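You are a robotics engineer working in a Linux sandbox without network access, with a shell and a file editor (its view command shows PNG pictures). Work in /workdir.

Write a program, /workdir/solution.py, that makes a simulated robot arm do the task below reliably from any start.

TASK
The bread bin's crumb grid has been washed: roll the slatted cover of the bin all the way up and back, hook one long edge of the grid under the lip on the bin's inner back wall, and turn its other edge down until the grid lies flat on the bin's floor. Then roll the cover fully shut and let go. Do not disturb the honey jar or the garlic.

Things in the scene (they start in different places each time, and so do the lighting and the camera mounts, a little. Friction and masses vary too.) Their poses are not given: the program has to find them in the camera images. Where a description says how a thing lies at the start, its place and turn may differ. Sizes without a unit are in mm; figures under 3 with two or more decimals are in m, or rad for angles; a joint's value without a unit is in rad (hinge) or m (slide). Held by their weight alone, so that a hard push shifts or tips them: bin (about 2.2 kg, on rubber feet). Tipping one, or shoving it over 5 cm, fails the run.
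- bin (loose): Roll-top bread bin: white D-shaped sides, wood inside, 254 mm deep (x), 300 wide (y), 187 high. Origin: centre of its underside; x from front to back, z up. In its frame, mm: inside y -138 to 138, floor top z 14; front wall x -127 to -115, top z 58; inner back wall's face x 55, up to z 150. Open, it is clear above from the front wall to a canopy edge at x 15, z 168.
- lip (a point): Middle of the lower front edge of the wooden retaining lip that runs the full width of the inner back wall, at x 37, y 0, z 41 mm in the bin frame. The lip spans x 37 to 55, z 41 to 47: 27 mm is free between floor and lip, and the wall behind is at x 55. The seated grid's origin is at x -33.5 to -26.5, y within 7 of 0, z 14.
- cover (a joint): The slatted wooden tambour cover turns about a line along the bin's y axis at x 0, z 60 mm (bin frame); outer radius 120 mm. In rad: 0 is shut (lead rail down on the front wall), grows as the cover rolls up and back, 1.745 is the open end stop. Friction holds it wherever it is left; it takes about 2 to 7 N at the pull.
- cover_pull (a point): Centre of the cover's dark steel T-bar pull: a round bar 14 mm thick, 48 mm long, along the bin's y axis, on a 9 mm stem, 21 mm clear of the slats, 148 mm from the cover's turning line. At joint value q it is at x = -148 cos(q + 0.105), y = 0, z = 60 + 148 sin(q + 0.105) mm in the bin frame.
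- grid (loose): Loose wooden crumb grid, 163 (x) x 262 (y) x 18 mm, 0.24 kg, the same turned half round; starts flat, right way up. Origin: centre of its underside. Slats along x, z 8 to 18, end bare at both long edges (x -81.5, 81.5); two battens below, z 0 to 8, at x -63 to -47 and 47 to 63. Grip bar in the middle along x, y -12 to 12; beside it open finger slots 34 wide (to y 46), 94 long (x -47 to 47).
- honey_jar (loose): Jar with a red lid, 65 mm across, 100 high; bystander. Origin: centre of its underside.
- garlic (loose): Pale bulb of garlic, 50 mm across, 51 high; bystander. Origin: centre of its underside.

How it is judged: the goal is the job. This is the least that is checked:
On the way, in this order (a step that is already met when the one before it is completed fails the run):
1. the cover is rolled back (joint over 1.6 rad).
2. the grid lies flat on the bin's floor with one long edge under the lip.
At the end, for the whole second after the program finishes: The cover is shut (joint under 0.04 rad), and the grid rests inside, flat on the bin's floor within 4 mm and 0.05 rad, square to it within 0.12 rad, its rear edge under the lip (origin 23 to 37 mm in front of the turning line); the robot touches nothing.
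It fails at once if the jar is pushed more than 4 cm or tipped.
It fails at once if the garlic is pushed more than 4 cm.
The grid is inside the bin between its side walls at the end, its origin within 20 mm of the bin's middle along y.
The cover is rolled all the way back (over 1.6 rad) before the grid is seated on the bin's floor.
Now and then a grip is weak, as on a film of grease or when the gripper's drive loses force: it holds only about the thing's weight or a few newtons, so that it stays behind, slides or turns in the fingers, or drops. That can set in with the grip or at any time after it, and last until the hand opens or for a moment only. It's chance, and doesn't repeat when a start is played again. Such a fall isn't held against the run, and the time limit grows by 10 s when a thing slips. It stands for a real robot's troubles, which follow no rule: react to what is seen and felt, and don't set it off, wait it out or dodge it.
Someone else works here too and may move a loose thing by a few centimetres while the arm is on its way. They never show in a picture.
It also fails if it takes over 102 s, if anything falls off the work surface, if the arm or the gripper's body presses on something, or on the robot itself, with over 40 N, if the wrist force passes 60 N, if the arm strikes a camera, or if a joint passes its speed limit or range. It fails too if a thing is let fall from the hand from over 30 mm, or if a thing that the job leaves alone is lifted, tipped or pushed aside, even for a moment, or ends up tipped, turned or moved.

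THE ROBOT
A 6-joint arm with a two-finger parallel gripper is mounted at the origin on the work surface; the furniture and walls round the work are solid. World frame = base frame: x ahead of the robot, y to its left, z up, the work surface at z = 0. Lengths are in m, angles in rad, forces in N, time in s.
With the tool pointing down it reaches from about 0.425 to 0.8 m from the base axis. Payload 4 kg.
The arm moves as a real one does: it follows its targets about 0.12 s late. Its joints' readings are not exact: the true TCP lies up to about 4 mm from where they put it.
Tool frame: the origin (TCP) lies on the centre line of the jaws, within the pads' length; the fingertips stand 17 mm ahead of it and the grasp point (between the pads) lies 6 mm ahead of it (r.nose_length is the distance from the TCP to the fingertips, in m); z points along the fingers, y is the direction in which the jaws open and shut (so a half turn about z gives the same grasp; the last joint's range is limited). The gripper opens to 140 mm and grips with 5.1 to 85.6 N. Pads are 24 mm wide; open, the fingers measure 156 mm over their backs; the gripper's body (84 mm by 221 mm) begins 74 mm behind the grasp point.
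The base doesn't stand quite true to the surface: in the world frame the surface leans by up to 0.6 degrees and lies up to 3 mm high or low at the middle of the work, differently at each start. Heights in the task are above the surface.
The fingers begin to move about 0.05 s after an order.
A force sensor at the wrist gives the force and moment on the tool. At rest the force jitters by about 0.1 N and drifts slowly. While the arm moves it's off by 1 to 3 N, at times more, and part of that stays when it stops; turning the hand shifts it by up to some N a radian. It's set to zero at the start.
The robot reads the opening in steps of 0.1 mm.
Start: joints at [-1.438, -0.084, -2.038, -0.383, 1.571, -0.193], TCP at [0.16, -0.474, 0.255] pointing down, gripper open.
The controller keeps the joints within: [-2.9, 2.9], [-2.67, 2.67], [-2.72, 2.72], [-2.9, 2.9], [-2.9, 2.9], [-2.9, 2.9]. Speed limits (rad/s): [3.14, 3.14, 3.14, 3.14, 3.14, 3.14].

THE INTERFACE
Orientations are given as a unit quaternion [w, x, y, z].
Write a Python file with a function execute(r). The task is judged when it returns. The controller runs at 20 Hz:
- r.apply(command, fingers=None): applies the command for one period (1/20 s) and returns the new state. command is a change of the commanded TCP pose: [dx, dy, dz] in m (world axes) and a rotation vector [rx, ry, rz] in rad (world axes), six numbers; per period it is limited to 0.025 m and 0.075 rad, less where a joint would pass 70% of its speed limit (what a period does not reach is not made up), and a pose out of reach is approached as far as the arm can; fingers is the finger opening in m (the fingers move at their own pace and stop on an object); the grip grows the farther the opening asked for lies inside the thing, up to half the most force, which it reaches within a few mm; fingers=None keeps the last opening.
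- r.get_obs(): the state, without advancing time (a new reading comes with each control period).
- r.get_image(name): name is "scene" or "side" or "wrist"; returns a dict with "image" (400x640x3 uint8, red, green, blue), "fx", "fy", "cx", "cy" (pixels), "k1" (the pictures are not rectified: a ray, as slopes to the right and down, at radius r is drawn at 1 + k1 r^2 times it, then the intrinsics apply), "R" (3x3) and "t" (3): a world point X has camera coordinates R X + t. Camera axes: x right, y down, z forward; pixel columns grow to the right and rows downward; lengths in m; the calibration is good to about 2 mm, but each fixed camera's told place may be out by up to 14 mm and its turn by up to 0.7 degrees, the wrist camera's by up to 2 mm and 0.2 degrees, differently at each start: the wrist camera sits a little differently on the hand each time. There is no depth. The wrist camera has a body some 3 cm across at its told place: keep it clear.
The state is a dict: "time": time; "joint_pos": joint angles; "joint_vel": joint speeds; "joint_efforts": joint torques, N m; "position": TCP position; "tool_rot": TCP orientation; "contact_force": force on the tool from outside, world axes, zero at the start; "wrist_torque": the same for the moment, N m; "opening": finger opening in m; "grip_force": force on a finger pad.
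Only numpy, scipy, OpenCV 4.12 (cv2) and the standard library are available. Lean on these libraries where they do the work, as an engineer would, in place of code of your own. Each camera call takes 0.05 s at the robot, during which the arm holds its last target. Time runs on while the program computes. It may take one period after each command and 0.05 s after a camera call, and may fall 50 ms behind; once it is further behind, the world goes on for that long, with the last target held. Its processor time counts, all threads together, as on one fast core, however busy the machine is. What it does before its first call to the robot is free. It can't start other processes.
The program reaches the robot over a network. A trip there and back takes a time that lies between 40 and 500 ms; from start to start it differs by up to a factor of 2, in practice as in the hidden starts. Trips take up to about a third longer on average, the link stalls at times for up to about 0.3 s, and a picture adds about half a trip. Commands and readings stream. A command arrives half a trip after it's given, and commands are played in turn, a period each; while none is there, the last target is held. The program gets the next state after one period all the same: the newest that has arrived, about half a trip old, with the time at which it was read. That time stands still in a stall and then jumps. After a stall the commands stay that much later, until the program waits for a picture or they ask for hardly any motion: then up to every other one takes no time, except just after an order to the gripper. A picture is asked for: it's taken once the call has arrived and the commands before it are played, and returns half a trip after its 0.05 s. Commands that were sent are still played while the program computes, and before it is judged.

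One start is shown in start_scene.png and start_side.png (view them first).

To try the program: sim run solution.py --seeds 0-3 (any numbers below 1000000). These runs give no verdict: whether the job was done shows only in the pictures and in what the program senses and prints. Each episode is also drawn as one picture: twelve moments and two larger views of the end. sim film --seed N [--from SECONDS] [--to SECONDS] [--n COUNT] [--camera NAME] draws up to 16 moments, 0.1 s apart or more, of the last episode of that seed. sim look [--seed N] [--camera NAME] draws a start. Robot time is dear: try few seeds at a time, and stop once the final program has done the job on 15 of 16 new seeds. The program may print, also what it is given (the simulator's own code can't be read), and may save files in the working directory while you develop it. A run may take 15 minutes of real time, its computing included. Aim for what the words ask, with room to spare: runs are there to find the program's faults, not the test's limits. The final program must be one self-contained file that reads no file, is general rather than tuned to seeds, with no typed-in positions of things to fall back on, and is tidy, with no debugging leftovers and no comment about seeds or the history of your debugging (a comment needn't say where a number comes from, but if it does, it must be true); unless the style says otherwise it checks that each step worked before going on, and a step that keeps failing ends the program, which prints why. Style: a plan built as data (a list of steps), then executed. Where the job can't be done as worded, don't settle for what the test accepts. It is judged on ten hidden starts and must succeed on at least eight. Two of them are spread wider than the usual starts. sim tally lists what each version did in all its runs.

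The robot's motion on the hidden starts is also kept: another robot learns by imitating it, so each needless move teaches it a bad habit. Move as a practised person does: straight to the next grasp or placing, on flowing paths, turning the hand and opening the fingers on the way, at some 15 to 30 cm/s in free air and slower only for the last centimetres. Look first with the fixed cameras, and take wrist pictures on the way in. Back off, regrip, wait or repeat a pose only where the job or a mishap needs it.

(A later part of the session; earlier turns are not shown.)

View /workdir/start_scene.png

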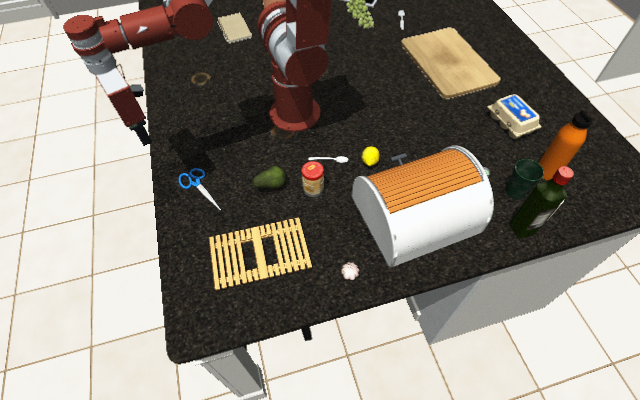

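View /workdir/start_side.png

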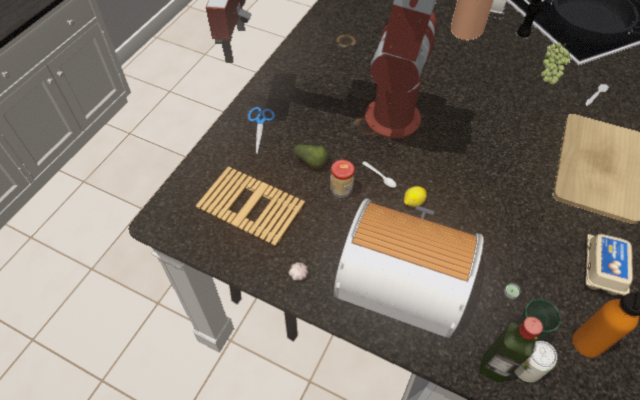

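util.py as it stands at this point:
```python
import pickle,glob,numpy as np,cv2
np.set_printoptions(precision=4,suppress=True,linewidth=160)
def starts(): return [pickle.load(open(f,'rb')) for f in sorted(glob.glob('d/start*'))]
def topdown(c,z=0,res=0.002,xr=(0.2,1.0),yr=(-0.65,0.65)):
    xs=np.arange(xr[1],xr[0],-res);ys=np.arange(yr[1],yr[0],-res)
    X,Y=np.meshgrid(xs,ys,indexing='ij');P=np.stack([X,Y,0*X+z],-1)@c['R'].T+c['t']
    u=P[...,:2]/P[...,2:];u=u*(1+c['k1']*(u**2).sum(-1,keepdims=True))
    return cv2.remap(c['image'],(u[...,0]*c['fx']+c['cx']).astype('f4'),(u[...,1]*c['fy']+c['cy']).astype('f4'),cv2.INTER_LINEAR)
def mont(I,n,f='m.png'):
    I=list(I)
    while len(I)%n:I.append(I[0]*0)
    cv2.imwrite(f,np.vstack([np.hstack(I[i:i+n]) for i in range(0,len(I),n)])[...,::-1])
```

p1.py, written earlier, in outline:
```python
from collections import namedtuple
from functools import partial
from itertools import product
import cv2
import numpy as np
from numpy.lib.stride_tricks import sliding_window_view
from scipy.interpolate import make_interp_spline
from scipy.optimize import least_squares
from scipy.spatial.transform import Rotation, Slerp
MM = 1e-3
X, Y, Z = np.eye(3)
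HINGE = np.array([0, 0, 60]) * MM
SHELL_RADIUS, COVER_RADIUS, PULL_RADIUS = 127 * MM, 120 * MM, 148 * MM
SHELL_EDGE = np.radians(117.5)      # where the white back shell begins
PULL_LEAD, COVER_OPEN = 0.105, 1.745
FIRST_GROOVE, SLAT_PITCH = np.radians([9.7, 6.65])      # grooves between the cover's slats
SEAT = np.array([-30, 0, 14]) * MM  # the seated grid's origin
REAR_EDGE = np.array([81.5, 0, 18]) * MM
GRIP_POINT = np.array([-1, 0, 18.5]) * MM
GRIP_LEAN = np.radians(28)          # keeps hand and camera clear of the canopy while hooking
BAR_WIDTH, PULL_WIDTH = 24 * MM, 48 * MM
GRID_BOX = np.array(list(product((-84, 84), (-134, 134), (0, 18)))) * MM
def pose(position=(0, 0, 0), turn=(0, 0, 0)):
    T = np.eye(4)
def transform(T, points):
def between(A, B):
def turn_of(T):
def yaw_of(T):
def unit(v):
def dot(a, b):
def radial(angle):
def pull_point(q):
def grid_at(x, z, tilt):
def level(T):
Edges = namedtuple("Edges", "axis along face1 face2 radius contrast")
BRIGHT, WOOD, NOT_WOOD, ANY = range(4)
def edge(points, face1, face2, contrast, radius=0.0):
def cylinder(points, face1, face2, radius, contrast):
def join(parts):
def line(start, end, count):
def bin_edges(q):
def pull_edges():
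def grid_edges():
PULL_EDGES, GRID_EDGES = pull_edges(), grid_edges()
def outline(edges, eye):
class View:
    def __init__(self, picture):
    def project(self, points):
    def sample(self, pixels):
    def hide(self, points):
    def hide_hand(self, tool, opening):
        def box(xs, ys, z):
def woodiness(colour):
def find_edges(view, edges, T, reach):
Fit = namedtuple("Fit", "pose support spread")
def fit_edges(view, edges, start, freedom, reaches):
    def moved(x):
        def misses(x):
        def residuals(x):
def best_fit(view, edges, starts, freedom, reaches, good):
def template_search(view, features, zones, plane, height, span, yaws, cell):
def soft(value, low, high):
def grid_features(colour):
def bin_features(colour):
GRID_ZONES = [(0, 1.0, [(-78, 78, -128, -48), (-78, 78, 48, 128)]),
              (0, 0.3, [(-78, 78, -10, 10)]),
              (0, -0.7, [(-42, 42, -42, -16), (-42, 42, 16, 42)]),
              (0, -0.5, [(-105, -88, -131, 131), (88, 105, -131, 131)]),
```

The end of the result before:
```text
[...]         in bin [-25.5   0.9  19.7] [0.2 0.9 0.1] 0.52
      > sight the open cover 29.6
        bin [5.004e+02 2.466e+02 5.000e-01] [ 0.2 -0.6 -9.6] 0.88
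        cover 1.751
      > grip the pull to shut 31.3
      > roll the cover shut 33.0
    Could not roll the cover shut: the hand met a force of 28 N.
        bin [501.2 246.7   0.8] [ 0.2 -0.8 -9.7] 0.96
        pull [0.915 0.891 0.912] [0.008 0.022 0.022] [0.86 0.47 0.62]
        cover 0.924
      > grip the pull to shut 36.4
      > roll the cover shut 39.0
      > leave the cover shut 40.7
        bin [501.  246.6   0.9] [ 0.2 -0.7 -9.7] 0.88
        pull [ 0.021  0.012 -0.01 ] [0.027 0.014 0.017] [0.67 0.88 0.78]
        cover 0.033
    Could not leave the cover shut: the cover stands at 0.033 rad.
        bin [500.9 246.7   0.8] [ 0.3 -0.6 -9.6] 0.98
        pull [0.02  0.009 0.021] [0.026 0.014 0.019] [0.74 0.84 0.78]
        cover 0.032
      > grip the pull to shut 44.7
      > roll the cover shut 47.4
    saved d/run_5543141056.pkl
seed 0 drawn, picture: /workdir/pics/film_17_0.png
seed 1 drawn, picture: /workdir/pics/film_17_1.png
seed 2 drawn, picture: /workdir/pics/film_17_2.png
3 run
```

```bash
cd /workdir; cat > t4.py <<'E'
from util import *
from p1 import *
import sys
f,x,y,z,yaw=sys.argv[1],*map(float,sys.argv[2:6])
log,p=pickle.load(open(f,'rb'));B=pose(np.array([x,y,z])*MM,np.radians(yaw)*Z)
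C=np.cumsum([o['cmd'][:3] for o in log],0)+[.16,-.474,.255]
for w in sys.argv[6:]:
  a,b=map(float,w.split('-'));print()
  for i,o in enumerate(log):
    if a<o['time']<b and i%2==0:
        def pol(P):
            P=transform(np.linalg.inv(B),P-[0,0,.006])-HINGE;return np.arctan2(P[2],-P[0]),np.hypot(P[0],P[2])*1e3,P[1]*1e3
        an,r,yy=pol(o['position']);ac,rc,yc=pol(C[i-5]);F=B[:3,:3].T@o['contact_force']
        print('%.2f q %.3f r %.1f y %.1f | cmd q %.3f r %.1f y %.1f | Fr %5.1f Ft %5.1f Fy %5.1f  op %.1f g %.0f'%(o['time'],an-.105,r,yy,ac-.105,rc,yc,F@radial(an),F@radial(an+np.pi/2),F[1],o['opening']*1e3,o['grip_force']))
E
python3 t4.py d/run_5529120465.pkl 461.4 293 4.3 -11.1 6-8.9 30-33;python3 t4.py d/run_5543498178.pkl 535 -303 -1.3 10.1 4.4-7.3 28.8-30.3 41.5-42.6; python3 -c "
from util import *
log,p=pickle.load(open('d/run_5543141056.pkl','rb'))
mont([c['image'] for c in p if c['name']=='wrist'][:12],3)"
```

View /workdir/m.png

```text

6.06 q 0.410 r 150.3 y -1.6 | cmd q 0.416 r 150.8 y -1.7 | Fr   1.0 Ft  -1.3 Fy  -0.5  op 80.0 g 0
6.17 q 0.395 r 149.3 y -1.7 | cmd q 0.396 r 149.1 y -1.7 | Fr   1.5 Ft  -1.3 Fy  -0.6  op 80.0 g 0
6.27 q 0.395 r 149.1 y -1.5 | cmd q 0.390 r 148.6 y -1.7 | Fr   1.1 Ft  -1.1 Fy  -0.9  op 73.8 g 0
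6.37 q 0.395 r 149.1 y -1.5 | cmd q 0.390 r 148.5 y -1.7 | Fr   1.2 Ft  -1.0 Fy  -0.7  op 54.1 g 0
6.47 q 0.393 r 148.7 y -2.4 | cmd q 0.390 r 148.5 y -1.7 | Fr   1.5 Ft  -0.3 Fy  -3.0  op 47.6 g 43
6.57 q 0.393 r 148.7 y -2.4 | cmd q 0.390 r 148.5 y -1.7 | Fr   3.2 Ft   0.5 Fy  -4.9  op 47.6 g 43
6.67 q 0.392 r 148.7 y -2.4 | cmd q 0.390 r 148.5 y -1.7 | Fr   3.5 Ft   1.0 Fy  -5.5  op 47.6 g 43
6.77 q 0.393 r 148.8 y -2.5 | cmd q 0.391 r 148.5 y -1.7 | Fr  -7.2 Ft  -5.0 Fy   1.8  op 47.6 g 43
6.87 q 0.415 r 149.1 y -2.8 | cmd q 0.406 r 148.6 y -1.9 | Fr  -6.3 Ft  -7.0 Fy   2.0  op 47.6 g 43
6.97 q 0.472 r 149.2 y -2.8 | cmd q 0.456 r 148.4 y -2.1 | Fr  -3.3 Ft  -9.0 Fy  -0.8  op 47.6 g 43
7.06 q 0.542 r 149.1 y -2.7 | cmd q 0.540 r 147.9 y -2.1 | Fr   6.7 Ft  -9.2 Fy  -6.3  op 47.6 g 43
7.17 q 0.650 r 148.3 y -2.0 | cmd q 0.639 r 147.4 y -2.0 | Fr   8.2 Ft  -7.6 Fy  -5.1  op 47.6 g 43
7.27 q 0.753 r 147.9 y -1.6 | cmd q 0.740 r 147.1 y -2.0 | Fr  10.1 Ft  -9.0 Fy  -6.5  op 47.6 g 43
7.37 q 0.857 r 148.1 y -1.6 | cmd q 0.839 r 147.3 y -2.2 | Fr   4.2 Ft  -7.9 Fy  -4.4  op 47.6 g 43
7.47 q 0.959 r 148.3 y -1.7 | cmd q 0.938 r 147.7 y -2.4 | Fr   3.7 Ft  -8.3 Fy  -4.0  op 47.6 g 43
7.57 q 1.061 r 148.6 y -1.7 | cmd q 1.037 r 148.3 y -2.6 | Fr   4.5 Ft  -8.0 Fy  -4.4  op 47.6 g 43
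7.67 q 1.165 r 148.9 y -1.7 | cmd q 1.135 r 148.6 y -2.8 | Fr   6.3 Ft  -8.5 Fy  -5.8  op 47.6 g 43
7.77 q 1.268 r 149.3 y -1.7 | cmd q 1.234 r 148.7 y -2.8 | Fr   7.6 Ft  -7.9 Fy  -6.1  op 47.6 g 43
7.87 q 1.370 r 149.7 y -1.7 | cmd q 1.332 r 148.8 y -2.9 | Fr   7.6 Ft  -7.1 Fy  -5.6  op 47.6 g 43
7.96 q 1.458 r 150.1 y -1.7 | cmd q 1.430 r 149.1 y -3.1 | Fr   6.2 Ft  -7.3 Fy  -4.5  op 47.6 g 43
8.07 q 1.546 r 150.6 y -1.7 | cmd q 1.521 r 149.5 y -3.2 | Fr   5.0 Ft  -6.7 Fy  -2.5  op 47.6 g 43
8.17 q 1.604 r 150.9 y -1.7 | cmd q 1.593 r 150.2 y -3.4 | Fr   4.2 Ft  -6.6 Fy  -2.3  op 47.6 g 43
8.27 q 1.645 r 151.2 y -1.7 | cmd q 1.640 r 150.7 y -3.5 | Fr   3.7 Ft  -6.5 Fy  -1.9  op 47.6 g 43
8.37 q 1.678 r 151.4 y -1.7 | cmd q 1.675 r 151.0 y -3.5 | Fr   2.9 Ft  -6.2 Fy  -1.3  op 47.6 g 43
8.47 q 1.705 r 151.5 y -1.7 | cmd q 1.705 r 151.3 y -3.5 | Fr   2.7 Ft  -6.2 Fy   0.9  op 47.6 g 43
8.57 q 1.721 r 151.6 y -1.8 | cmd q 1.727 r 151.5 y -3.5 | Fr   1.9 Ft  -5.7 Fy   2.9  op 47.6 g 43
8.67 q 1.727 r 151.7 y -1.8 | cmd q 1.737 r 151.7 y -3.5 | Fr   0.7 Ft  -6.0 Fy   3.1  op 47.6 g 43
8.77 q 1.728 r 151.7 y -1.8 | cmd q 1.739 r 151.9 y -3.5 | Fr  -1.5 Ft  -4.1 Fy   4.8  op 47.9 g 12
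8.86 q 1.742 r 152.0 y -5.1 | cmd q 1.739 r 151.9 y -3.5 | Fr  -0.7 Ft  -0.6 Fy  -1.6  op 61.3 g 0

30.07 q 1.753 r 149.9 y 0.5 | cmd q 1.757 r 151.3 y 0.4 | Fr  -0.5 Ft  -1.4 Fy  -0.9  op 67.9 g 0
30.15 q 1.755 r 150.0 y -0.2 | cmd q 1.757 r 151.3 y 0.4 | Fr   2.9 Ft  -9.3 Fy  -9.4  op 50.5 g 4
30.15 q 1.755 r 150.0 y -0.2 | cmd q 1.757 r 151.3 y 0.4 | Fr   2.9 Ft  -9.3 Fy  -9.4  op 50.5 g 4
30.37 q 1.757 r 149.9 y -1.4 | cmd q 1.757 r 151.3 y 0.4 | Fr   5.8 Ft -13.7 Fy -11.0  op 47.6 g 43
30.47 q 1.757 r 149.9 y -1.4 | cmd q 1.757 r 151.3 y 0.4 | Fr   5.7 Ft -13.7 Fy -10.9  op 47.6 g 43
30.56 q 1.757 r 149.9 y -1.4 | cmd q 1.757 r 151.3 y 0.4 | Fr   5.7 Ft -13.9 Fy -11.1  op 47.6 g 43
30.67 q 1.757 r 149.9 y -1.4 | cmd q 1.757 r 151.3 y 0.4 | Fr   5.9 Ft -13.8 Fy -11.0  op 47.6 g 43
30.76 q 1.757 r 149.9 y -1.4 | cmd q 1.751 r 151.5 y 0.0 | Fr   4.8 Ft -12.3 Fy -10.1  op 47.6 g 43
30.87 q 1.748 r 149.9 y -1.7 | cmd q 1.721 r 151.6 y -0.7 | Fr  -2.9 Ft   5.9 Fy   2.3  op 47.6 g 43
30.97 q 1.702 r 149.9 y -1.8 | cmd q 1.653 r 151.6 y -1.3 | Fr  -5.8 Ft   7.8 Fy   4.4  op 47.6 g 43
31.07 q 1.623 r 149.9 y -1.8 | cmd q 1.560 r 151.6 y -2.0 | Fr  -7.6 Ft   7.2 Fy   4.4  op 47.6 g 43
31.17 q 1.527 r 149.8 y -2.0 | cmd q 1.462 r 151.3 y -1.9 | Fr  -8.6 Ft   6.8 Fy   4.1  op 47.6 g 43
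31.27 q 1.432 r 149.9 y -2.5 | cmd q 1.363 r 150.8 y -1.6 | Fr  -8.8 Ft   7.0 Fy   2.8  op 47.6 g 43
31.37 q 1.339 r 150.1 y -2.4 | cmd q 1.263 r 150.1 y -1.3 | Fr  -5.7 Ft   6.0 Fy   0.5  op 47.6 g 43
31.47 q 1.250 r 150.3 y -2.4 | cmd q 1.162 r 149.2 y -0.9 | Fr  -0.4 Ft   5.6 Fy  -2.1  op 47.6 g 43
31.57 q 1.164 r 150.5 y -2.3 | cmd q 1.060 r 148.3 y -0.7 | Fr   7.4 Ft   6.3 Fy  -7.4  op 47.6 g 43
31.67 q 1.081 r 150.5 y -2.2 | cmd q 0.959 r 147.6 y -0.6 | Fr  19.6 Ft   6.7 Fy -14.4  op 47.6 g 43
31.77 q 0.997 r 150.3 y -2.0 | cmd q 0.858 r 147.2 y -0.6 | Fr  37.3 Ft   6.2 Fy -24.2  op 47.6 g 43

4.50 q 0.040 r 149.2 y -2.9 | cmd q 0.034 r 148.8 y -2.8 | Fr  -0.4 Ft   0.3 Fy   1.7  op 62.8 g 0
4.59 q 0.041 r 149.5 y -3.3 | cmd q 0.034 r 148.8 y -2.8 | Fr  -0.8 Ft  -1.2 Fy   0.1  op 47.6 g 43
4.68 q 0.041 r 149.5 y -3.3 | cmd q 0.034 r 148.8 y -2.8 | Fr  -0.5 Ft  -0.1 Fy   0.6  op 47.6 g 43
4.79 q 0.041 r 149.5 y -3.3 | cmd q 0.034 r 148.8 y -2.8 | Fr  -0.3 Ft   0.6 Fy   0.1  op 47.6 g 43
4.90 q 0.041 r 149.5 y -3.2 | cmd q 0.034 r 148.8 y -2.8 | Fr  -2.6 Ft  -2.1 Fy  -3.3  op 47.6 g 43
4.99 q 0.046 r 150.0 y -2.0 | cmd q 0.040 r 148.8 y -2.8 | Fr  -3.8 Ft  -6.3 Fy  -3.5  op 47.6 g 43
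5.10 q 0.095 r 150.3 y -1.7 | cmd q 0.071 r 148.6 y -2.8 | Fr  -3.7 Ft  -8.0 Fy  -2.5  op 47.6 g 43
5.20 q 0.166 r 150.3 y -1.1 | cmd q 0.140 r 148.2 y -3.0 | Fr  -0.2 Ft  -7.9 Fy  -0.8  op 47.6 g 43
5.30 q 0.256 r 150.3 y -1.2 | cmd q 0.235 r 147.8 y -3.4 | Fr   3.8 Ft  -7.4 Fy   1.8  op 47.6 g 43
5.39 q 0.342 r 149.9 y -1.3 | cmd q 0.336 r 147.6 y -3.6 | Fr   4.6 Ft  -8.3 Fy   2.9  op 47.6 g 43
5.49 q 0.443 r 149.1 y -1.6 | cmd q 0.437 r 147.4 y -3.7 | Fr   3.5 Ft  -6.9 Fy   3.2  op 47.6 g 43
5.59 q 0.543 r 148.7 y -1.9 | cmd q 0.538 r 147.5 y -3.7 | Fr   4.3 Ft  -7.0 Fy   4.0  op 47.6 g 43
5.69 q 0.643 r 148.2 y -2.1 | cmd q 0.638 r 147.7 y -3.7 | Fr   4.9 Ft  -6.9 Fy   3.6  op 47.6 g 43
5.79 q 0.745 r 147.8 y -2.4 | cmd q 0.738 r 147.8 y -3.6 | Fr   4.7 Ft  -6.8 Fy   3.9  op 47.6 g 43
5.89 q 0.851 r 147.9 y -2.6 | cmd q 0.838 r 147.9 y -3.6 | Fr   6.5 Ft  -6.4 Fy   5.9  op 47.6 g 43
6.00 q 0.963 r 147.8 y -2.8 | cmd q 0.938 r 148.0 y -3.5 | Fr  10.4 Ft  -6.8 Fy   6.2  op 47.6 g 43
6.10 q 1.069 r 148.1 y -2.9 | cmd q 1.038 r 148.1 y -3.3 | Fr  11.7 Ft  -6.1 Fy   8.5  op 47.6 g 43
6.19 q 1.165 r 148.5 y -2.9 | cmd q 1.138 r 148.4 y -3.1 | Fr  10.6 Ft  -5.6 Fy   7.7  op 47.6 g 43
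6.29 q 1.267 r 148.9 y -2.8 | cmd q 1.237 r 148.8 y -2.7 | Fr   9.0 Ft  -5.1 Fy   5.1  op 47.6 g 43
6.39 q 1.367 r 149.5 y -2.7 | cmd q 1.335 r 149.4 y -2.3 | Fr   8.6 Ft  -5.3 Fy   4.1  op 47.6 g 43
6.50 q 1.473 r 150.2 y -2.7 | cmd q 1.434 r 149.9 y -1.8 | Fr   7.8 Ft  -4.2 Fy   1.6  op 47.6 g 43
6.60 q 1.558 r 150.7 y -2.6 | cmd q 1.528 r 150.3 y -1.5 | Fr   7.5 Ft  -3.7 Fy   1.3  op 47.6 g 43
6.70 q 1.620 r 151.1 y -2.6 | cmd q 1.604 r 150.8 y -1.4 | Fr   7.8 Ft  -4.7 Fy  -0.2  op 47.6 g 43
6.79 q 1.660 r 151.4 y -2.6 | cmd q 1.656 r 151.3 y -1.3 | Fr   6.8 Ft  -3.6 Fy   0.2  op 47.6 g 43
6.89 q 1.691 r 151.6 y -2.6 | cmd q 1.691 r 151.7 y -1.3 | Fr   6.5 Ft  -3.7 Fy  -0.2  op 47.6 g 43
7.00 q 1.714 r 151.8 y -2.6 | cmd q 1.719 r 152.1 y -1.3 | Fr   6.4 Ft  -3.3 Fy  -0.2  op 47.4 g 43
7.09 q 1.722 r 151.9 y -2.6 | cmd q 1.735 r 152.5 y -1.3 | Fr   5.5 Ft  -3.6 Fy  -0.6  op 47.4 g 43
7.20 q 1.724 r 151.9 y -2.6 | cmd q 1.740 r 152.9 y -1.3 | Fr   4.7 Ft  -3.8 Fy  -0.8  op 47.4 g 43
7.28 q 1.731 r 151.4 y -1.1 | cmd q 1.740 r 153.1 y -1.3 | Fr   0.6 Ft   0.3 Fy   0.2  op 52.4 g 0

28.82 q 1.756 r 148.0 y -0.3 | cmd q 1.761 r 147.7 y -0.4 | Fr  -0.0 Ft   0.7 Fy   1.5  op 61.1 g 0
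28.93 q 1.752 r 148.0 y -1.2 | cmd q 1.761 r 147.7 y -0.4 | Fr  -1.9 Ft   3.3 Fy  -0.8  op 47.6 g 43
29.03 q 1.752 r 148.0 y -1.2 | cmd q 1.761 r 147.7 y -0.4 | Fr  -0.6 Ft   2.4 Fy  -1.1  op 47.6 g 43
29.13 q 1.753 r 148.0 y -1.2 | cmd q 1.761 r 147.7 y -0.4 | Fr  -1.2 Ft   2.3 Fy  -1.9  op 47.6 g 43
29.23 q 1.753 r 148.0 y -1.2 | cmd q 1.761 r 147.7 y -0.4 | Fr  -1.5 Ft   2.2 Fy  -2.2  op 47.6 g 43
29.33 q 1.745 r 148.0 y -1.1 | cmd q 1.756 r 147.7 y -0.4 | Fr  -2.2 Ft   7.3 Fy  -7.5  op 47.6 g 43
29.43 q 1.708 r 147.9 y -0.4 | cmd q 1.724 r 147.4 y -0.6 | Fr  -3.0 Ft   9.6 Fy  -5.0  op 47.6 g 43
29.53 q 1.641 r 147.4 y 1.2 | cmd q 1.654 r 147.0 y -0.8 | Fr  -2.8 Ft   9.9 Fy  -1.4  op 47.6 g 43
29.63 q 1.551 r 147.6 y 1.4 | cmd q 1.558 r 146.8 y -1.3 | Fr  -1.8 Ft   9.7 Fy  -0.2  op 47.6 g 43
29.73 q 1.457 r 148.1 y 1.3 | cmd q 1.456 r 146.6 y -1.7 | Fr  -0.5 Ft   8.8 Fy   2.5  op 47.6 g 43
29.82 q 1.379 r 148.4 y 1.2 | cmd q 1.354 r 146.4 y -1.9 | Fr   1.6 Ft   8.6 Fy   3.8  op 47.6 g 43
29.93 q 1.279 r 148.9 y 1.1 | cmd q 1.252 r 146.2 y -1.9 | Fr   6.8 Ft   9.0 Fy   6.7  op 47.6 g 43
30.03 q 1.182 r 149.4 y 1.0 | cmd q 1.150 r 146.2 y -1.9 | Fr  13.6 Ft   9.0 Fy  12.2  op 47.6 g 43
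30.12 q 1.100 r 149.7 y 0.9 | cmd q 1.047 r 146.1 y -1.8 | Fr  22.3 Ft   9.4 Fy  18.8  op 47.6 g 43
30.23 q 1.005 r 149.9 y 0.7 | cmd q 0.946 r 146.4 y -1.5 | Fr  31.0 Ft   9.7 Fy  24.8  op 47.6 g 43

41.51 q 0.027 r 151.4 y 3.1 | cmd q 0.022 r 151.0 y 3.0 | Fr  -0.3 Ft   0.3 Fy   1.6  op 75.1 g 0
41.61 q 0.028 r 151.3 y 2.9 | cmd q 0.022 r 151.0 y 3.0 | Fr  -0.3 Ft   0.6 Fy   1.6  op 55.8 g 0
41.72 q 0.029 r 151.5 y 2.5 | cmd q 0.022 r 151.0 y 3.0 | Fr  -0.1 Ft  -0.6 Fy  -0.4  op 47.6 g 43
41.82 q 0.029 r 151.6 y 2.5 | cmd q 0.022 r 151.0 y 3.0 | Fr  -0.5 Ft  -0.2 Fy  -0.9  op 47.6 g 43
41.91 q 0.029 r 151.6 y 2.5 | cmd q 0.022 r 151.0 y 3.0 | Fr   0.2 Ft   1.4 Fy  -0.5  op 47.6 g 43
42.01 q 0.028 r 151.5 y 2.5 | cmd q 0.022 r 151.0 y 3.0 | Fr   3.7 Ft   7.6 Fy   3.9  op 47.6 g 43
42.11 q 0.026 r 151.4 y 2.3 | cmd q 0.017 r 151.0 y 2.9 | Fr  19.5 Ft  33.0 Fy  21.4  op 47.6 g 43
42.22 q 0.024 r 150.8 y 0.9 | cmd q 0.002 r 151.0 y 2.9 | Fr  22.2 Ft  42.1 Fy  23.5  op 47.6 g 43
42.32 q 0.024 r 150.6 y 0.5 | cmd q -0.015 r 151.1 y 2.9 | Fr  19.8 Ft  40.0 Fy  19.0  op 47.6 g 43
42.41 q 0.019 r 151.1 y 2.2 | cmd q 0.001 r 151.3 y 2.5 | Fr  -0.4 Ft   0.2 Fy   1.3  op 52.4 g 0
42.51 q 0.018 r 151.4 y 2.8 | cmd q 0.023 r 151.1 y 1.7 | Fr  -0.8 Ft   0.9 Fy   1.0  op 71.5 g 0
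```

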